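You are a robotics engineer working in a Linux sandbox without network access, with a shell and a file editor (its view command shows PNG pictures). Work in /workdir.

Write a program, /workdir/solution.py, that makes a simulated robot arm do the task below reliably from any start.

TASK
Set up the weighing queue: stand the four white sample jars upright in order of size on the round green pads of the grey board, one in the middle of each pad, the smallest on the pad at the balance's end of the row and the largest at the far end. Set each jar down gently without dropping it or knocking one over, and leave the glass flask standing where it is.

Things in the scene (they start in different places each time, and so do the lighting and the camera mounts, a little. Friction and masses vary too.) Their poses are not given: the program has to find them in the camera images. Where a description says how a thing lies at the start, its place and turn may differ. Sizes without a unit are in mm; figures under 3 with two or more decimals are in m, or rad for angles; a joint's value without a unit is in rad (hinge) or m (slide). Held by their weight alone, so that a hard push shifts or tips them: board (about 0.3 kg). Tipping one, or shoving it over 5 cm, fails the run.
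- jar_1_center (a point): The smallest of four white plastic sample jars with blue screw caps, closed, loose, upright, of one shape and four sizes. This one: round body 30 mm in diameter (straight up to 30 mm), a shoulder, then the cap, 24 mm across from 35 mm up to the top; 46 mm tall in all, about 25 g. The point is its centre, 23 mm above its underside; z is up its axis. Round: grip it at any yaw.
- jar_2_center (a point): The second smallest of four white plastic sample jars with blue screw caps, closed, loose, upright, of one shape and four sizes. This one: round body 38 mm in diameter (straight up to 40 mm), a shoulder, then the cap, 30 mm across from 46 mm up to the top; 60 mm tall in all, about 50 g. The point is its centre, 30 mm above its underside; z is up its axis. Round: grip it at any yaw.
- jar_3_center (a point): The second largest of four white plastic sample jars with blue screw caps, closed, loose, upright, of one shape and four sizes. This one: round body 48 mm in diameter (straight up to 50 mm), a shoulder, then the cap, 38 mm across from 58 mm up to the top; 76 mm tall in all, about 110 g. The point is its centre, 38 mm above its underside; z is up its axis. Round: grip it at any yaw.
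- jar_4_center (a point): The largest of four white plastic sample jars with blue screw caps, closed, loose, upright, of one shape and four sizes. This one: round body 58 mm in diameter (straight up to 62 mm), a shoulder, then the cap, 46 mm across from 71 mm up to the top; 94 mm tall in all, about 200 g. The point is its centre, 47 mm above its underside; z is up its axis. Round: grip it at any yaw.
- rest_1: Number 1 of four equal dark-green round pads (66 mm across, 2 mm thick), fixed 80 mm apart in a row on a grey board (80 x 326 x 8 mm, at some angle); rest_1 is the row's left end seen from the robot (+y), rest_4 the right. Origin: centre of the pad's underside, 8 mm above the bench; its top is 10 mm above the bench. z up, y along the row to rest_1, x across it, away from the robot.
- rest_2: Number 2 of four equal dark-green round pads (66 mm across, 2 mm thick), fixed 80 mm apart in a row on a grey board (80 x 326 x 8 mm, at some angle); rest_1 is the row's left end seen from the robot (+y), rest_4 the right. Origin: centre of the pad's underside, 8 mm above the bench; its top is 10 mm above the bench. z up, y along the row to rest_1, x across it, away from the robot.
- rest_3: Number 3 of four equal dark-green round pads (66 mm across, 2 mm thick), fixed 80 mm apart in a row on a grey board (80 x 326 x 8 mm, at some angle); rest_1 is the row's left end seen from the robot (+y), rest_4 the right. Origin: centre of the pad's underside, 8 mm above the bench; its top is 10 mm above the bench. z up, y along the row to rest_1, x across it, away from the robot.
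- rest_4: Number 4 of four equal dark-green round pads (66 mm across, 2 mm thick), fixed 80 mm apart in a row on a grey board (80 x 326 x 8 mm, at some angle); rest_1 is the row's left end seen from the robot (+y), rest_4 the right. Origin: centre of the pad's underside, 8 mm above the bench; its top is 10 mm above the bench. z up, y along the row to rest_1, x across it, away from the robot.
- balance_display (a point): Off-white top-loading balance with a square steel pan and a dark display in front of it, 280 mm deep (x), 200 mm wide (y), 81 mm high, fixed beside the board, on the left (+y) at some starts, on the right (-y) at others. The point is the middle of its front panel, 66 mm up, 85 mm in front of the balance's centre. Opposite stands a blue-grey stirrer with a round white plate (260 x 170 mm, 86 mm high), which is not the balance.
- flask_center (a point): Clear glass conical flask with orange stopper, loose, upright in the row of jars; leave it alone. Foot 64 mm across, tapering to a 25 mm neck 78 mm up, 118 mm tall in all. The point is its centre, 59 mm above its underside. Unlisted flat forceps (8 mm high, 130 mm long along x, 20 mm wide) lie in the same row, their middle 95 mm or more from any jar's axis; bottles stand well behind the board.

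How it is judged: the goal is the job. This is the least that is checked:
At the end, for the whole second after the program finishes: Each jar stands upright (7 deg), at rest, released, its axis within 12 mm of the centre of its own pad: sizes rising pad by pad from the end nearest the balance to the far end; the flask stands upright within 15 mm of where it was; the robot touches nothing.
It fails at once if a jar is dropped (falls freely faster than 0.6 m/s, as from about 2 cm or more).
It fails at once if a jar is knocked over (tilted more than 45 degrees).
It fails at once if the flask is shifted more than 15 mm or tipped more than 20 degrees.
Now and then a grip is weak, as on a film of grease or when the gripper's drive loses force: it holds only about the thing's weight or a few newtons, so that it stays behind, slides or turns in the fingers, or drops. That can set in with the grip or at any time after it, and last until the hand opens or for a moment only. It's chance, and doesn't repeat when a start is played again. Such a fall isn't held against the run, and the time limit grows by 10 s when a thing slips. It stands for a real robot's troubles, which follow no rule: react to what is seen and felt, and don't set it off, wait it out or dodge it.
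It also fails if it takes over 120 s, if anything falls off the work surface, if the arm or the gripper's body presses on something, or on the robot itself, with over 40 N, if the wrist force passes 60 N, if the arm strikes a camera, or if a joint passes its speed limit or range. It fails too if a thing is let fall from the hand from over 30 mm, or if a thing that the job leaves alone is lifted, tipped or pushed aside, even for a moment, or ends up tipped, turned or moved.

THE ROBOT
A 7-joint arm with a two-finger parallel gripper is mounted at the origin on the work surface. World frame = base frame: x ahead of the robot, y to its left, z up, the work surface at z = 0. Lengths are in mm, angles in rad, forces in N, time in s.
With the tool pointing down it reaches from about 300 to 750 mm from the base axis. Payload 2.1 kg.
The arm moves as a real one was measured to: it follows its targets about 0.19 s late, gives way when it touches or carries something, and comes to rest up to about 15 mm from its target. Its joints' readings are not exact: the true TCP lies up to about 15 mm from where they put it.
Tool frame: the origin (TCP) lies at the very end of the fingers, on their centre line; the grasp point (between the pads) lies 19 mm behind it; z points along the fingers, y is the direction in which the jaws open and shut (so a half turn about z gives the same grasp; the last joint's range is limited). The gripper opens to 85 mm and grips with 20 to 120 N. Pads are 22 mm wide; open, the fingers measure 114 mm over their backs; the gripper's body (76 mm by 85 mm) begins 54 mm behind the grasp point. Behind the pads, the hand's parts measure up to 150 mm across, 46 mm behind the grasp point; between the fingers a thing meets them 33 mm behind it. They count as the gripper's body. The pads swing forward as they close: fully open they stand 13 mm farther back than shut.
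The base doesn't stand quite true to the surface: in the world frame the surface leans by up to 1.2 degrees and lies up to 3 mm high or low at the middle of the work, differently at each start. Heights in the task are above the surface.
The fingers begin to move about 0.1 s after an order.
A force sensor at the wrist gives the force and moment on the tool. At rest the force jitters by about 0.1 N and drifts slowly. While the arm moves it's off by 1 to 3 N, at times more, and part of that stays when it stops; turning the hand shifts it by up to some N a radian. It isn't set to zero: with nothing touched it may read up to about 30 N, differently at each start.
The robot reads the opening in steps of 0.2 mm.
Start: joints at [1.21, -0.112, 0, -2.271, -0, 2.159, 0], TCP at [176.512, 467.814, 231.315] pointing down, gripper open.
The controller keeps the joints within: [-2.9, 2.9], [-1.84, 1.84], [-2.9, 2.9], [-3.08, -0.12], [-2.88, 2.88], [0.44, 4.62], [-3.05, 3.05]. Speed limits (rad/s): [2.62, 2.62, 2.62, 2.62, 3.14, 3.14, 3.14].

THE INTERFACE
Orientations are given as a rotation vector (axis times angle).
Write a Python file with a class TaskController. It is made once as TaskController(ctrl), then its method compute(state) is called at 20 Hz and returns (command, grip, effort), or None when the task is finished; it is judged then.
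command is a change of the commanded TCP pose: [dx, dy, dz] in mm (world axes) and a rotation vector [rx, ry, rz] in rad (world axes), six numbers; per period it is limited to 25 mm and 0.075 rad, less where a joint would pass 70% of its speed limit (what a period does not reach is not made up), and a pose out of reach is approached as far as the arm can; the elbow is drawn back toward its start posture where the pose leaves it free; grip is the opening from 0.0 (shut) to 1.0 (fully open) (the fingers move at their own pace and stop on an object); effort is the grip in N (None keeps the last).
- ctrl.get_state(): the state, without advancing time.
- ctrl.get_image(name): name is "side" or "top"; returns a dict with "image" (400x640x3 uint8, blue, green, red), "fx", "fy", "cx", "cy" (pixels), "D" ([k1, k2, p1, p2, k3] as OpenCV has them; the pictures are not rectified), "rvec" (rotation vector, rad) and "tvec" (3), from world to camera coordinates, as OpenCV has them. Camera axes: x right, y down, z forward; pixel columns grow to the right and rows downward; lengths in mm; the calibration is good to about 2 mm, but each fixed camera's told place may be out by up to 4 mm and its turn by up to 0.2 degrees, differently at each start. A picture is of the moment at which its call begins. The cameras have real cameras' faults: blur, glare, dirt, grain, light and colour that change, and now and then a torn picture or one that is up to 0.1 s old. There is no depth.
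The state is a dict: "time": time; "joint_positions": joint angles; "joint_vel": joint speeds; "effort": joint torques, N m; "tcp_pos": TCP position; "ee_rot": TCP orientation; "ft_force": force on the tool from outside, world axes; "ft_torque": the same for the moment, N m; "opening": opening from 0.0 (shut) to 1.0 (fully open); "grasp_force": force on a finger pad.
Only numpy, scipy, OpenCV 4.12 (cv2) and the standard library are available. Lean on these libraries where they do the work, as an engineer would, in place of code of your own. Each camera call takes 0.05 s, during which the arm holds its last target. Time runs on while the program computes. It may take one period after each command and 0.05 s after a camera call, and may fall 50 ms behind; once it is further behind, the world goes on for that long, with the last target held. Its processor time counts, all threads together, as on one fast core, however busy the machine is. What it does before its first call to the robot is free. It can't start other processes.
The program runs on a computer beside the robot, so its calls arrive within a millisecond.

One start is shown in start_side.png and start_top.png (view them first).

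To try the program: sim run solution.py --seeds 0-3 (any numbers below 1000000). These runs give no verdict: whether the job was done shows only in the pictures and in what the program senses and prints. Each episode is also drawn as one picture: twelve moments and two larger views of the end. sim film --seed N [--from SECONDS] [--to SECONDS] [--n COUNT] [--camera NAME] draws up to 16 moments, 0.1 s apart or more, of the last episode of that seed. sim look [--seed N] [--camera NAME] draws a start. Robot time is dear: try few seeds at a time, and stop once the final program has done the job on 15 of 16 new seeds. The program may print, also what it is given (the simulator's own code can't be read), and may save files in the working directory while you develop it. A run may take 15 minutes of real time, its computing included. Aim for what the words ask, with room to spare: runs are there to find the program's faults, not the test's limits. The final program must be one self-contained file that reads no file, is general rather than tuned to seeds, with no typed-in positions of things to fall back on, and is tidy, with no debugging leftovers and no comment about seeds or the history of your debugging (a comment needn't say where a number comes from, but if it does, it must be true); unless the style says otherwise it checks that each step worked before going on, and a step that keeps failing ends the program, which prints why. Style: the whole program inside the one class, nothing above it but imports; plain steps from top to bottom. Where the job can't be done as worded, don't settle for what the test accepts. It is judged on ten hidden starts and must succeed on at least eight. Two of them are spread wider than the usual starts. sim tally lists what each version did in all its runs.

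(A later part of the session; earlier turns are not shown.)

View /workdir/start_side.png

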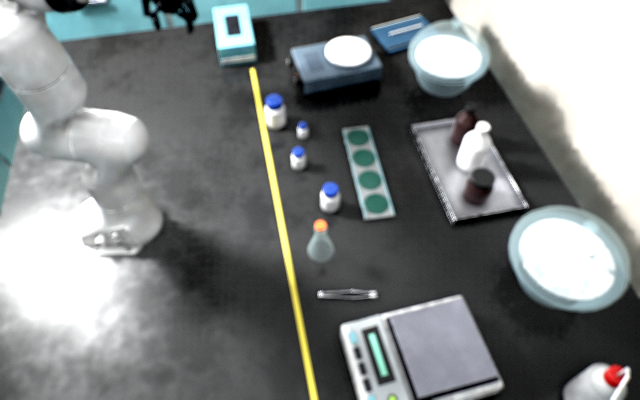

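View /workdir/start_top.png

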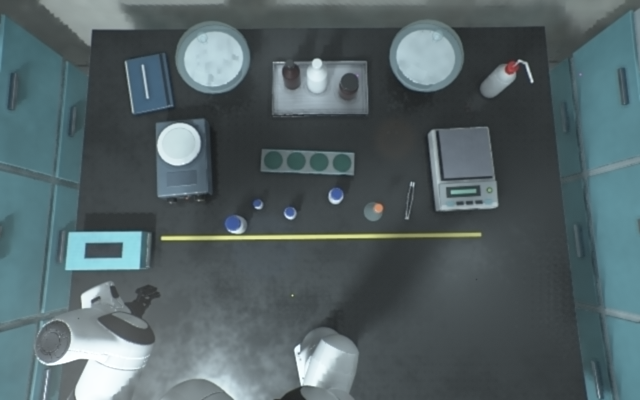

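```bash
cd /workdir; cat > ex1.py <<'E'
import numpy as np, pickle, time
from scipy.spatial.transform import Rotation as Rot
class TaskController:
    def __init__(s, ctrl):
        s.c=ctrl; s.g=s.run(); s.log=[]; s.shots=[]; s.grip=1.
    def compute(s, st):
        s.st=st
        try: d=next(s.g)
        except StopIteration:
            pickle.dump((s.log,s.shots),open('data/ex1_%d.pkl'%(time.time()*1000),'wb')); return None
        s.log.append((st,s.p.copy(),s.phi,s.grip))
        return d,s.grip,40
    def go(s,p,phi,v=250):
        p=np.array(p,float);p0=s.p.copy();f0=s.phi
        T=max(np.linalg.norm(p-p0)/v,abs(phi-f0)/0.9,0.2)*1.5;n=int(T*20)+1
        for i in range(1,n+1):
            u=i/n;u=u*u*(3-2*u)
            q=p0+(p-p0)*u;f=f0+(phi-f0)*u
            d=np.r_[q-s.p,0,0,f-s.phi];s.p=q;s.phi=f
            yield d
    def wait(s,t):
        for i in range(int(t*20)): yield np.zeros(6)
    def shot(s):
        s.shots.append((s.c.get_state(),{n:[s.c.get_image(n) for i in range(3)] for n in('top','side')}))
    def run(s):
        s.p=s.st['tcp_pos'].copy();R=Rot.from_rotvec(s.st['ee_rot']).as_matrix();s.phi=np.arctan2(R[1,1],R[0,1])
        s.shot()
        for p,phi in [((450,250,170),0),((600,0,170),0),((450,-250,170),0),((450,-250,170),-1.57),((330,-150,60),0)]:
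            if p[2]<100: yield from s.go((p[0],p[1],170),phi)
            yield from s.go(p,phi); yield from s.wait(1); s.shot()
            s.grip=0.; yield from s.wait(1); s.shot(); s.grip=1.
        s.grip=0
        for d in [(2,0,0),(2,0,0),(2,0,0),(-2,0,0),(-2,0,0),(-2,0,0),(0,3,0),(0,3,0),(0,-3,0),(0,-3,0)]:
            yield from s.go(s.p+d,s.phi); yield from s.wait(.5)
        yield from s.go(s.p*[1,1,0]+[0,0,35],s.phi); yield from s.wait(.5)
        f0=s.st['ft_force'][2]
        while s.st['ft_force'][2]-f0<6 and s.p[2]>-35:
            s.p[2]-=1; yield np.array([0,0,-1.,0,0,0])
        yield from s.wait(1); s.shot()
        yield from s.go(s.p+[0,0,50],s.phi); yield from s.wait(.5)
E
sim run ex1.py --seeds 0-1; ls pics
cat > p1.py <<'E'
import pickle,glob,cv2,numpy as np
from scipy.spatial.transform import Rotation as Rot
np.set_printoptions(precision=1,suppress=True,linewidth=200)
T=[]
for k,f in enumerate(sorted(glob.glob('data/ex1_*'))):
    log,shots=pickle.load(open(f,'rb'))
    for j,(st,p,phi,g) in enumerate(log):
      if (k==0 and j%6==0) or (j>len(log)-85 and j%2==0):
        R=Rot.from_rotvec(st['ee_rot']).as_matrix()
        print('%.2f'%st['time'],p,st['tcp_pos']-p,np.degrees([R[0,2],R[1,2],np.arctan2(R[1,1],R[0,1])-phi]),st['ft_force']-log[0][0]['ft_force'],'%.2f %.1f'%(st['opening'],st['grasp_force']))
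    for n in ('side','top'):
      row=[]
      for st,im in shots:
        c=im[n][0];K=np.array([[c['fx'],0,c['cx']],[0,c['fy'],c['cy']],[0,0,1]])
        u=cv2.projectPoints(st['tcp_pos'][None],c['rvec'],c['tvec'],K,c['D'])[0].ravel()
        I=cv2.getRectSubPix(np.median([x['image'] for x in im[n]],0).astype(np.uint8),(100,100),(float(u[0]),float(u[1]-15)))
        I=cv2.resize(I,None,fx=3,fy=3,interpolation=cv2.INTER_CUBIC);cv2.circle(I,(150,195),2,(0,0,255),-1);row.append(I)
      T+= [np.hstack(row[:6]),np.hstack(row[6:12])]
cv2.imwrite('m.png',np.vstack(T))
E
python3 p1.py
```

View /workdir/m.png

```text
seed 0: ran (39.75 s, 0.15 s of it while the program computed)
  peaks (forces smoothed over 0.04 s; joint_speed as a share of its limit): {'wrist_N': 12.36, 'joint_speed': 0.28}
seed 1: ran (39.55 s)
  peaks (forces smoothed over 0.04 s; joint_speed as a share of its limit): {'wrist_N': 12.49, 'joint_speed': 0.28}
seed 0 drawn, picture: /workdir/pics/film_14_0.png
seed 1 drawn, picture: /workdir/pics/film_14_1.png
2 run
film_14_0.png
film_14_1.png
0.00 [176.9 467.4 231.3] [-0.4  0.3  0.1] [-0. -0. -0.] [0. 0. 0.] 1.00 0.0
0.60 [195.9 452.3 227. ] [-18.2  14.5   3.8] [-0.  -0.1 -1.6] [-0.7  0.2  0.1] 1.00 0.0
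0.90 [236.4 420.1 217.9] [-35.3  29.3   5.2] [-0.6 -0.8 -3.5] [-1.   0.1 -0.3] 1.00 0.0
1.20 [289.5 377.8 206. ] [-41.2  36.8   6.1] [-0.9 -1.  -4.5] [-0.2  0.9 -0.4] 1.00 0.0
1.50 [346.3 332.5 193.3] [-43.1  36.7   7.9] [-1.  -0.7 -4.9] [-1.   1.  -0.2] 1.00 0.0
1.80 [398.  291.4 181.7] [-41.8  29.8  11.5] [-0.8 -0.  -4.6] [-2.1  0.5  0.1] 1.00 0.0
2.10 [435.5 261.5 173.3] [-35.1  16.4   6.9] [-0.5 -0.1 -3.4] [-2.5 -0.1  0.4] 1.00 0.0
2.40 [450. 250. 170.] [-16.6   0.3   2.7] [-0.1 -0.7 -1.7] [-2.6 -0.1 -0.3] 1.00 0.0
2.70 [450. 250. 170.] [-5.2 -7.7 -0.5] [-0.2 -1.  -0.8] [-2.9  0.1 -0.2] 1.00 0.0
3.00 [450. 250. 170.] [-5.6 -5.4 -0.4] [-0.1 -1.  -0.5] [-3.1 -0.1  0. ] 1.00 0.0
3.30 [450. 250. 170.] [-5.5 -5.7 -0.4] [-0.1 -1.  -0.5] [-3.   0.1 -0. ] 1.00 0.0
3.90 [450. 250. 170.] [-5.4 -5.7 -0.4] [-0.1 -1.  -0.5] [-3.  -0.  -0.1] 0.94 0.0
4.20 [450. 250. 170.] [-5.5 -5.6 -0.4] [-0.1 -1.  -0.5] [-3.1  0.2  0.2] 0.42 0.0
4.50 [450. 250. 170.] [-5.5 -5.7 -0.4] [-0.1 -1.  -0.5] [-3.   0.1  0.1] 0.00 0.0
5.10 [451.4 247.6 170. ] [-6.9 -3.4 -0.4] [-0.1 -1.  -0.6] [-3.1  0.1 -0. ] 0.00 0.0
5.40 [469.9 216.8 170. ] [-22.   21.7  -0.3] [-0.1 -1.  -0.5] [-3.8  1.1 -0.3] 0.42 0.0
5.70 [502.8 162.  170. ] [-33.1  40.2   0.1] [-0.  -1.  -0.6] [-3.3  0.3  0.5] 0.92 0.0
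6.00 [541.   98.4 170. ] [-36.2  44.5   0.7] [ 0.2 -0.8 -0.7] [-2.4  0.6  0.7] 1.00 0.0
6.30 [575.3  41.1 170. ] [-32.2  39.    0.7] [ 0.9 -0.6 -0.8] [-3.7 -0.8  0.4] 1.00 0.0
6.60 [596.9   5.2 170. ] [-22.2  21.7   0.2] [ 0.9 -0.7 -0.8] [-3.1 -0.6  0.1] 1.00 0.0
6.90 [600.   0. 170.] [-6.7 -3.2 -1.1] [ 0.7 -1.  -0.8] [-3.  -0.6  0.9] 1.00 0.0
7.20 [600.   0. 170.] [-3.1 -2.2 -2.2] [ 0.6 -0.8 -0.6] [-3.1  0.4  0.2] 1.00 0.0
7.50 [600.   0. 170.] [-2.8 -0.6 -2.2] [ 0.6 -0.5 -0.5] [-3.  -0.1  0.3] 1.00 0.0
7.80 [600.   0. 170.] [-2.6 -0.1 -2.5] [ 0.6 -0.2 -0.5] [-2.9  0.3  0.2] 1.00 0.0
8.40 [600.   0. 170.] [-2.5  0.8 -2.6] [ 0.5  0.  -0.5] [-3.1 -0.   0.4] 0.69 0.0
8.70 [600.   0. 170.] [-2.4  1.4 -2.8] [ 0.5  0.2 -0.5] [-3.   0.   0.4] 0.14 0.0
9.00 [600.   0. 170.] [-2.3  2.  -2.9] [ 0.5  0.4 -0.5] [-3.1  0.   0.5] 0.00 0.0
9.60 [591.7 -13.8 170. ] [ 6.  15.8 -3. ] [ 0.5  0.6 -0.5] [-3.   0.2  0.8] 0.16 0.0
9.90 [564.9 -58.6 170. ] [29.1 40.2 -5.2] [ 0.2  0.4 -1. ] [-3.1  1.1  0.2] 0.68 0.0
10.20 [ 528.2 -119.6  170. ] [37.9 48.5 -7.2] [-1.   0.4 -1.3] [-3.1  0.9 -0. ] 1.00 0.0
10.50 [ 490.8 -182.   170. ] [35.9 45.4 -4.9] [-1.2  0.5 -1.4] [-2.8 -0.3  1.2] 1.00 0.0
10.80 [ 461.7 -230.5  170. ] [26.  33.6 -4.3] [-1.1  0.7 -1.4] [-3.8 -1.   0.7] 1.00 0.0
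11.10 [ 450. -250.  170.] [10.2 11.5 -3.8] [-1.   0.8 -1.4] [-3.3 -1.   0.3] 1.00 0.0
11.40 [ 450. -250.  170.] [ 1.9 -0.4 -3.8] [-0.9  0.9 -1.3] [-3.3 -0.1  0.6] 1.00 0.0
11.70 [ 450. -250.  170.] [ 3.1  1.9 -4. ] [-0.9  1.  -1. ] [-3.   0.2  0.5] 1.00 0.0
12.00 [ 450. -250.  170.] [ 3.   1.6 -4.1] [-0.9  1.  -1.1] [-2.9  0.1  0.6] 1.00 0.0
12.60 [ 450. -250.  170.] [ 3.   1.6 -4.1] [-0.8  1.  -1. ] [-2.8  0.2  0.6] 0.94 0.0
12.90 [ 450. -250.  170.] [ 3.   1.7 -4.2] [-0.8  1.  -1. ] [-2.9  0.3  0.6] 0.42 0.0
13.20 [ 450. -250.  170.] [ 3.   1.7 -4.2] [-0.8  1.  -1. ] [-2.9  0.2  0.7] 0.00 0.0
13.80 [ 450. -250.  170.] [ 3.   1.7 -4.2] [-0.8  1.  -0.6] [-3.1  0.1  0.6] 0.00 0.0
14.10 [ 450. -250.  170.] [ 2.7  1.  -4.2] [-0.8  1.1  4.3] [-3.1  0.4  1. ] 0.42 0.0
14.40 [ 450. -250.  170.] [ 2.2  0.2 -4.2] [-0.8  1.1  8.6] [-1.9 -0.2  0.5] 0.92 0.0
14.70 [ 450. -250.  170.] [ 2.4  0.5 -4.2] [-0.8  1.1 11.4] [-0.4  0.2  0.3] 1.00 0.0
15.00 [ 450. -250.  170.] [ 2.5  0.5 -4.2] [-0.8  1.1 12.8] [ 1.3 -0.5  0.2] 1.00 0.0
15.30 [ 450. -250.  170.] [ 2.6  0.5 -4.2] [-0.7  1.1 12.9] [ 3.4 -1.5  0.2] 1.00 0.0
15.60 [ 450. -250.  170.] [ 2.7  0.6 -4.1] [-0.7  1.1 11.7] [ 5.6 -3.4  0.4] 1.00 0.0
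15.90 [ 450. -250.  170.] [ 2.8  0.6 -4.1] [-0.7  1.1  9.2] [ 6.5 -4.6 -0. ] 1.00 0.0
16.20 [ 450. -250.  170.] [ 2.8  0.6 -4.1] [-0.7  1.1  5.5] [ 6.9 -6.4 -0.2] 1.00 0.0
16.50 [ 450. -250.  170.] [ 2.8  0.7 -4.1] [-0.7  1.1  1.3] [ 7.2 -6.8 -0.1] 1.00 0.0
16.80 [ 450. -250.  170.] [ 2.8  0.6 -4.1] [-0.7  1.1  0.6] [ 7.2 -6.9  0. ] 1.00 0.0
17.10 [ 450. -250.  170.] [ 2.8  0.6 -4.1] [-0.7  1.2  0.5] [ 7.2 -6.9 -0. ] 1.00 0.0
17.40 [ 450. -250.  170.] [ 2.8  0.7 -4.1] [-0.7  1.2  0.5] [ 7.  -7.1  0. ] 1.00 0.0
18.00 [ 450. -250.  170.] [ 2.8  0.7 -4.1] [-0.7  1.2  0.5] [ 7.2 -6.9  0. ] 0.69 0.0
18.30 [ 450. -250.  170.] [ 2.8  0.7 -4.1] [-0.7  1.2  0.5] [ 7.3 -7.1 -0.1] 0.14 0.0
18.60 [ 450. -250.  170.] [ 2.9  0.7 -4.1] [-0.7  1.2  0.5] [ 7.  -7.   0.1] 0.00 0.0
19.20 [ 447.  -247.5  170. ] [ 5.8 -1.6 -4.1] [-0.7  1.2 -1.7] [ 7.1 -7.2  0.1] 0.16 0.0
19.50 [ 436.6 -238.9  170. ] [13.2 -6.  -4.7] [-0.8  1.1 -7.3] [ 7.2 -6.7  0.1] 0.68 0.0
19.80 [ 420.9 -225.7  170. ] [ 18.2 -10.2  -5. ] [ -0.9   1.1 -10.8] [ 6.5 -5.3 -0. ] 1.00 0.0
20.10 [ 401.8 -209.8  170. ] [ 20.3 -13.8  -4.9] [ -1.1   1.2 -12.9] [ 6.2 -4.5  0. ] 1.00 0.0
20.40 [ 381.5 -192.9  170. ] [ 20.8 -15.   -4.7] [ -1.2   1.2 -13.7] [ 4.3 -2.1  0.6] 1.00 0.0
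20.70 [ 362.1 -176.8  170. ] [ 20.1 -12.8  -4.3] [ -1.4   1.  -13.1] [ 2.9 -0.7 -0.2] 1.00 0.0
21.00 [ 345.7 -163.1  170. ] [ 16.9 -11.   -3.8] [ -1.4   0.9 -11.3] [-0.1 -0.2  0.5] 1.00 0.0
21.30 [ 334.3 -153.6  170. ] [12.5 -7.6 -3.5] [-1.2  0.7 -8.2] [-1.7  0.9  0.2] 1.00 0.0
21.60 [ 330. -150.  170.] [ 6.3 -2.5 -3.2] [-0.9  0.6 -3.8] [-2.5  0.4  0.6] 1.00 0.0
21.90 [ 330.  -150.   126.7] [ 1.7  0.7 38. ] [-0.7  0.6 -1.4] [-2.8  0.1  1.6] 1.00 0.0
22.20 [ 330.  -150.    66.1] [-0.8  2.6 54.7] [ 0.3  0.  -1.1] [-3.2  0.4  0.1] 1.00 0.0
22.50 [ 330. -150.   60.] [-5.4  3.3  5.3] [-0.7  0.1 -0.8] [-3.1  0.1 -0.4] 1.00 0.0
22.80 [ 330. -150.   60.] [-5.7  3.1 -2.5] [-1.   0.2 -0.8] [-2.9  0.3  0.2] 1.00 0.0
23.10 [ 330. -150.   60.] [-4.5  2.6 -1.9] [-0.8  0.1 -0.7] [-3.   0.3  0.5] 1.00 0.0
23.70 [ 330. -150.   60.] [-4.5  2.6 -1.9] [-0.8  0.1 -0.7] [-3.   0.1  0.6] 1.00 0.0
24.00 [ 330. -150.   60.] [-4.5  2.6 -1.9] [-0.8  0.1 -0.7] [-3.1  0.1  0.4] 0.60 0.0
24.30 [ 330. -150.   60.] [-4.5  2.6 -1.9] [-0.8  0.1 -0.7] [-2.9  0.1  0.4] 0.06 0.0
24.60 [ 330. -150.   60.] [-4.5  2.6 -1.9] [-0.8  0.1 -0.7] [-3.   0.2  0.4] 0.00 0.0
25.20 [ 331.9 -150.    60. ] [-6.3  2.6 -1.8] [-0.8  0.1 -0.6] [-3.   0.1  0.4] 0.00 0.0
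25.50 [ 332. -150.   60.] [-4.7  2.7 -1. ] [-0.7  0.  -0.5] [-3.   0.3  0.4] 0.00 0.0
25.80 [ 332.1 -150.    60. ] [-4.8  2.6 -1. ] [-0.7 -0.  -0.5] [-3.2  0.1  0.4] 0.00 0.0
26.10 [ 334. -150.   60.] [-6.3  2.5 -0.8] [-0.7 -0.  -0.5] [-3.1  0.1  0.7] 0.00 0.0
26.40 [ 334. -150.   60.] [-4.9  2.4 -0. ] [-0.6 -0.1 -0.4] [-3.1  0.1  0.3] 0.00 0.0
26.70 [ 334.4 -150.    60. ] [-5.3  2.3 -0. ] [-0.6 -0.1 -0.4] [-3.1  0.1  0.2] 0.00 0.0
27.00 [ 336. -150.   60.] [-6.2  2.3  0.3] [-0.5 -0.2 -0.3] [-3.4  0.2  0.4] 0.00 0.0
27.30 [ 336. -150.   60.] [-5.   2.2  0.7] [-0.5 -0.2 -0.3] [-3.   0.1  0.1] 0.00 0.0
27.60 [ 335.2 -150.    60. ] [-4.3  2.1  0.5] [-0.5 -0.2 -0.3] [-3.   0.1  0.3] 0.00 0.0
27.90 [ 334. -150.   60.] [-3.3  1.7  0.6] [-0.5 -0.2 -0.3] [-3.1  0.1  0.3] 0.00 0.0
28.20 [ 334. -150.   60.] [-3.4  1.4  0.6] [-0.5 -0.2 -0.4] [-3.2  0.2  0.2] 0.00 0.0
28.50 [ 332.8 -150.    60. ] [-2.2  1.4  0.6] [-0.5 -0.3 -0.4] [-3.2  0.1  0.2] 0.00 0.0
28.80 [ 332. -150.   60.] [-1.6  0.9  0.6] [-0.5 -0.3 -0.4] [-3.   0.2  0.3] 0.00 0.0
29.10 [ 332. -150.   60.] [-1.7  0.7  0.6] [-0.5 -0.3 -0.5] [-3.2  0.3  0.3] 0.00 0.0
29.40 [ 330.4 -150.    60. ] [-0.1  0.7  0.6] [-0.5 -0.3 -0.5] [-3.   0.2  0.3] 0.00 0.0
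29.70 [ 330. -150.   60.] [-0.   0.   0.6] [-0.5 -0.3 -0.5] [-3.   0.2  0. ] 0.00 0.0
30.00 [ 330. -150.   60.] [-0.1 -0.1  0.6] [-0.5 -0.3 -0.5] [-3.   0.3  0.1] 0.00 0.0
30.30 [ 330.  -147.2   60. ] [ 0.1 -2.7  0.6] [-0.5 -0.3 -0.4] [-2.9  0.2  0.2] 0.00 0.0
30.60 [ 330. -147.   60.] [ 0.4 -1.2  0.4] [-0.6 -0.3 -0.2] [-2.9  0.1  0.4] 0.00 0.0
30.90 [ 330.  -146.8   60. ] [ 0.4 -1.2  0.4] [-0.6 -0.3 -0.1] [-3.   0.2  0.4] 0.00 0.0
31.20 [ 330. -144.   60.] [ 0.4 -3.3  0.2] [-0.6 -0.3 -0.1] [-3.   0.2  0.5] 0.00 0.0
31.50 [ 330. -144.   60.] [ 0.2 -1.6 -0.3] [-0.7 -0.2  0.1] [-3.   0.2  0.3] 0.00 0.0
31.80 [ 330.  -144.6   60. ] [ 0.2 -0.9 -0.3] [-0.7 -0.2  0.1] [-3.1 -0.   0.4] 0.00 0.0
32.10 [ 330. -147.   60.] [ 0.1  1.2 -0.3] [-0.7 -0.2  0. ] [-3.   0.2  0.3] 0.00 0.0
32.40 [ 330. -147.   60.] [-0.3  0.2 -0.3] [-0.7 -0.2 -0.1] [-3.1  0.3  0.4] 0.00 0.0
32.70 [ 330.  -148.2   60. ] [-0.3  1.4 -0.3] [-0.7 -0.2 -0.2] [-3.   0.2  0.4] 0.00 0.0
33.00 [ 330. -150.   60.] [-0.8  2.2 -0.3] [-0.7 -0.2 -0.3] [-3.2  0.1  0.6] 0.00 0.0
33.30 [ 330. -150.   60.] [-1.2  1.3 -0.3] [-0.7 -0.2 -0.4] [-3.   0.2  0.4] 0.00 0.0
33.60 [ 330.  -150.    44.8] [-1.2  1.3 14.9] [-0.7 -0.2 -0.4] [-2.8  0.1  0.6] 0.00 0.0
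33.80 [ 330. -150.   35.] [-0.3  1.  18.9] [-0.4 -0.3 -0.4] [-2.4 -0.1  1.2] 0.00 0.0
33.90 [ 330. -150.   35.] [-1.   1.4 11.3] [-0.5 -0.3 -0.4] [-2.6 -0.2  0.5] 0.00 0.0
34.00 [ 330. -150.   35.] [-2.4  2.   4.6] [-0.8 -0.2 -0.4] [-2.8 -0.1  0.4] 0.00 0.0
34.10 [ 330. -150.   35.] [-3.5  2.4  0.9] [-0.9 -0.1 -0.4] [-3.   0.1  0.1] 0.00 0.0
34.20 [ 330. -150.   35.] [-3.8  2.5 -0.3] [-1.  -0.1 -0.4] [-3.   0.2  0.2] 0.00 0.0
34.30 [ 330. -150.   34.] [-3.7  2.4  0.8] [-1.  -0.1 -0.4] [-3.   0.1  0.4] 0.00 0.0
34.40 [ 330. -150.   32.] [-3.6  2.3  2.8] [-0.9 -0.1 -0.4] [-2.9  0.2  0.3] 0.00 0.0
34.50 [ 330. -150.   30.] [-3.3  2.2  4.8] [-0.9 -0.1 -0.4] [-2.9  0.2  0.7] 0.00 0.0
34.60 [ 330. -150.   28.] [-2.9  2.   6.4] [-0.8 -0.1 -0.4] [-3.   0.1  0.7] 0.00 0.0
34.70 [ 330. -150.   26.] [-2.8  1.9  7.2] [-0.7 -0.2 -0.4] [-3.   0.2  0.7] 0.00 0.0
34.80 [ 330. -150.   24.] [-2.9  2.   7.4] [-0.7 -0.2 -0.4] [-3.   0.3  0.4] 0.00 0.0
34.90 [ 330. -150.   22.] [-3.1  2.   7.3] [-0.8 -0.2 -0.4] [-3.3  0.3  0.4] 0.00 0.0
35.00 [ 330. -150.   20.] [-3.4  2.1  7.1] [-0.8 -0.2 -0.4] [-3.   0.1  0.1] 0.00 0.0
35.10 [ 330. -150.   18.] [-3.6  2.2  7. ] [-0.8 -0.1 -0.4] [-2.7  0.1  0.5] 0.00 0.0
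35.20 [ 330. -150.   16.] [-3.8  2.3  6.9] [-0.8 -0.1 -0.4] [-3.1  0.3  0.4] 0.00 0.0
35.30 [ 330. -150.   14.] [-4.   2.3  6.9] [-0.8 -0.1 -0.4] [-3.4  0.1  0.8] 0.00 0.0
35.40 [ 330. -150.   12.] [-4.2  2.4  7. ] [-0.8 -0.1 -0.4] [-3.   0.1  0.3] 0.00 0.0
35.50 [ 330. -150.   10.] [-4.4  2.5  7. ] [-0.7 -0.1 -0.4] [-3.1 -0.   0.6] 0.00 0.0
35.60 [ 330. -150.    8.] [-4.6  2.6  7. ] [-0.7 -0.1 -0.4] [-3.1  0.1  0.5] 0.00 0.0
35.70 [ 330. -150.    6.] [-4.8  2.6  7. ] [-0.7 -0.1 -0.4] [-3.1  0.1  0.3] 0.00 0.0
35.80 [ 330. -150.    4.] [-5.1  2.7  7.1] [-0.7 -0.1 -0.4] [-3.   0.2  0.3] 0.00 0.0
35.90 [ 330. -150.    2.] [-5.3  2.8  7.1] [-0.7 -0.1 -0.4] [-3.1  0.   0.7] 0.00 0.0
36.00 [ 330. -150.    0.] [-5.4  2.8  7.2] [-0.7 -0.1 -0.4] [-3.   0.1  0.7] 0.00 0.0
36.10 [ 330. -150.   -2.] [-5.4  2.8  7.3] [-0.7 -0.1 -0.4] [-3.   0.1  0.6] 0.00 0.0
36.20 [ 330. -150.   -2.] [-5.1  2.7  6.3] [-0.7 -0.1 -0.4] [-8.5  2.5 10.6] -0.00 4.8
36.30 [ 330. -150.   -2.] [-5.1  2.7  6.3] [-0.7 -0.1 -0.4] [-8.2  2.7 10.9] -0.00 5.1
36.40 [ 330. -150.   -2.] [-5.1  2.7  6.3] [-0.7 -0.1 -0.4] [-8.   2.7 11.5] -0.00 5.6
36.50 [ 330. -150.   -2.] [-5.1  2.7  6.3] [-0.7 -0.1 -0.4] [-8.1  2.8 11.4] -0.00 5.5
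36.60 [ 330. -150.   -2.] [-5.1  2.7  6.3] [-0.7 -0.1 -0.4] [-8.1  2.8 11.2] -0.00 5.3
36.70 [ 330. -150.   -2.] [-5.1  2.7  6.3] [-0.7 -0.1 -0.4] [-8.2  2.7 11.4] -0.00 5.4
36.80 [ 330. -150.   -2.] [-5.1  2.7  6.3] [-0.7 -0.1 -0.4] [-8.2  2.8 11.4] -0.00 5.4
36.90 [ 330. -150.   -2.] [-5.1  2.7  6.3] [-0.7 -0.1 -0.4] [-8.2  2.7 11.3] -0.00 5.4
37.00 [ 330. -150.   -2.] [-5.1  2.7  6.3] [-0.7 -0.1 -0.4] [-8.1  2.8 11.3] -0.00 5.4
37.10 [ 330. -150.   -2.] [-5.1  2.7  6.3] [-0.7 -0.1 -0.4] [-8.   2.6 11.4] -0.00 5.4
37.50 [ 330.  -150.     7.9] [-5.1  2.7 -3.6] [-0.7 -0.1 -0.4] [-8.1  2.6 11.3] -0.00 5.4
37.60 [ 330.  -150.    28.3] [ -5.    2.7 -23.9] [-0.7 -0.1 -0.4] [-8.3  2.6  9.8] -0.00 4.8
37.70 [ 330.  -150.    45.2] [ -4.4   2.3 -39.8] [-0.6 -0.2 -0.4] [-3.1  0.1 -0.4] -0.00 0.0
37.80 [ 330. -150.   48.] [ -2.6   1.4 -36.3] [-0.7 -0.1 -0.4] [-3.4  0.4 -0.8] 0.00 0.0
37.90 [ 330. -150.   48.] [  0.5  -0.1 -24. ] [-0.7 -0.2 -0.4] [-3.2 -0.4  1.4] 0.00 0.0
38.00 [ 330. -150.   48.] [  3.5  -1.5 -11.9] [-0.3 -0.4 -0.4] [-2.7  0.5  0.9] 0.00 0.0
38.10 [ 330. -150.   48.] [ 5.3 -2.3 -4.7] [ 0.1 -0.5 -0.4] [-2.7 -0.1  1.5] 0.00 0.0
38.20 [ 330. -150.   48.] [ 5.6 -2.4 -2.2] [ 0.1 -0.5 -0.4] [-2.8 -0.1  0.9] 0.00 0.0
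33.80 [ 330. -150.   35.] [-0.3  1.  18.9] [-0.4 -0.3 -0.4] [1.5 1.4 0.4] 0.00 0.0
33.90 [ 330. -150.   35.] [-0.9  1.3 11.3] [-0.5 -0.3 -0.4] [ 1.5  1.2 -0.1] 0.00 0.0
34.00 [ 330. -150.   35.] [-2.4  2.   4.6] [-0.8 -0.2 -0.4] [ 1.4  0.8 -0.5] 0.00 0.0
34.10 [ 330. -150.   35.] [-3.5  2.4  0.9] [-0.9 -0.1 -0.4] [ 1.2  1.4 -0.6] 0.00 0.0
34.20 [ 330. -150.   35.] [-3.8  2.5 -0.3] [-1.  -0.1 -0.4] [ 1.3  1.3 -0.3] 0.00 0.0
34.30 [ 330. -150.   34.] [-3.7  2.4  0.8] [-1.  -0.1 -0.4] [1.3 1.3 0.1] 0.00 0.0
34.40 [ 330. -150.   32.] [-3.6  2.3  2.8] [-0.9 -0.1 -0.4] [ 1.4  1.3 -0.2] 0.00 0.0
34.50 [ 330. -150.   30.] [-3.3  2.2  4.8] [-0.9 -0.1 -0.4] [1.6 1.3 0.1] 0.00 0.0
34.60 [ 330. -150.   28.] [-2.9  2.   6.4] [-0.8 -0.1 -0.4] [1.5 1.3 0.2] 0.00 0.0
34.70 [ 330. -150.   26.] [-2.8  1.9  7.2] [-0.7 -0.2 -0.4] [1.3 1.2 0.2] 0.00 0.0
34.80 [ 330. -150.   24.] [-2.9  2.   7.4] [-0.7 -0.2 -0.4] [1.4 1.  0.1] 0.00 0.0
34.90 [ 330. -150.   22.] [-3.1  2.   7.3] [-0.8 -0.2 -0.4] [ 1.6  1.1 -0.1] 0.00 0.0
35.00 [ 330. -150.   20.] [-3.3  2.1  7.1] [-0.8 -0.2 -0.4] [1.4 0.9 0.2] 0.00 0.0
35.10 [ 330. -150.   18.] [-3.6  2.2  7. ] [-0.8 -0.1 -0.4] [1.6 1.3 0.3] 0.00 0.0
35.20 [ 330. -150.   16.] [-3.8  2.3  6.9] [-0.8 -0.1 -0.4] [ 1.4  1.2 -0. ] 0.00 0.0
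35.30 [ 330. -150.   14.] [-4.   2.3  6.9] [-0.8 -0.1 -0.4] [ 1.5  1.4 -0. ] 0.00 0.0
35.40 [ 330. -150.   12.] [-4.2  2.4  6.9] [-0.8 -0.1 -0.4] [ 1.4  1.5 -0.1] 0.00 0.0
35.50 [ 330. -150.   10.] [-4.4  2.5  7. ] [-0.8 -0.1 -0.4] [1.6 1.  0.1] 0.00 0.0
35.60 [ 330. -150.    8.] [-4.6  2.6  7. ] [-0.7 -0.1 -0.4] [1.4 1.2 0.1] 0.00 0.0
35.70 [ 330. -150.    6.] [-4.8  2.7  7. ] [-0.7 -0.1 -0.4] [1.5 1.2 0.3] 0.00 0.0
35.80 [ 330. -150.    4.] [-5.1  2.7  7.1] [-0.7 -0.1 -0.4] [1.4 1.5 0.1] 0.00 0.0
35.90 [ 330. -150.    2.] [-5.3  2.8  7.1] [-0.7 -0.1 -0.4] [1.3 1.5 0.3] 0.00 0.0
36.00 [ 330. -150.    0.] [-5.4  2.8  7.2] [-0.7 -0.1 -0.4] [1.2 1.2 0.1] 0.00 0.0
36.10 [ 330. -150.   -1.] [-5.1  2.8  7.1] [-0.7 -0.1 -0.4] [-3.5  3.6  7. ] -0.00 2.7
36.20 [ 330. -150.   -1.] [-5.2  2.8  7.1] [-0.7 -0.1 -0.4] [-3.2  3.4 10. ] -0.00 5.0
36.30 [ 330. -150.   -1.] [-5.2  2.8  7.1] [-0.7 -0.1 -0.4] [-3.2  3.6 10. ] -0.00 5.0
36.40 [ 330. -150.   -1.] [-5.2  2.8  7.1] [-0.7 -0.1 -0.4] [-3.1  3.5  9.9] -0.00 4.9
36.50 [ 330. -150.   -1.] [-5.2  2.8  7.1] [-0.7 -0.1 -0.4] [-3.   3.5  9.7] -0.00 4.8
36.60 [ 330. -150.   -1.] [-5.2  2.8  7.1] [-0.7 -0.1 -0.4] [-3.   3.4  9.8] -0.00 4.9
36.70 [ 330. -150.   -1.] [-5.2  2.8  7.1] [-0.7 -0.1 -0.4] [-3.1  3.6  9.9] -0.00 4.9
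36.80 [ 330. -150.   -1.] [-5.2  2.8  7.1] [-0.7 -0.1 -0.4] [-3.1  3.5  9.9] -0.00 4.9
36.90 [ 330. -150.   -1.] [-5.2  2.8  7.1] [-0.7 -0.1 -0.4] [-3.1  3.4  9.8] -0.00 4.9
37.00 [ 330. -150.   -1.] [-5.2  2.8  7.1] [-0.7 -0.1 -0.4] [-3.1  3.4  9.7] -0.00 4.9
37.10 [ 330.  -150.     1.8] [-5.2  2.8  4.3] [-0.7 -0.1 -0.4] [-2.9  3.5  9.9] -0.00 4.9
37.50 [ 330.  -150.    18.7] [ -5.2   2.8 -12.6] [-0.7 -0.1 -0.4] [-3.   3.5  9.9] -0.00 4.9
37.60 [ 330.  -150.    39.1] [ -5.1   2.7 -32.8] [-0.7 -0.1 -0.4] [-0.5  2.2  1.3] -0.00 0.9
37.70 [ 330. -150.   49.] [ -3.6   2.  -39.9] [-0.6 -0.2 -0.4] [ 1.   1.6 -1. ] 0.00 0.0
37.80 [ 330. -150.   49.] [ -1.4   0.8 -30.4] [-0.8 -0.1 -0.4] [ 1.5  1.6 -0.5] 0.00 0.0
37.90 [ 330. -150.   49.] [  2.   -0.8 -17.5] [-0.5 -0.3 -0.4] [1.5 1.3 0.8] 0.00 0.0
38.00 [ 330. -150.   49.] [ 4.4 -1.8 -7.7] [-0.1 -0.4 -0.5] [1.3 1.4 0.6] 0.00 0.0
38.10 [ 330. -150.   49.] [ 5.5 -2.3 -3. ] [ 0.1 -0.5 -0.5] [1.3 1.4 0.5] 0.00 0.0
38.20 [ 330. -150.   49.] [ 5.3 -2.2 -2.1] [ 0.1 -0.5 -0.5] [1.7 1.4 0.1] 0.00 0.0
```

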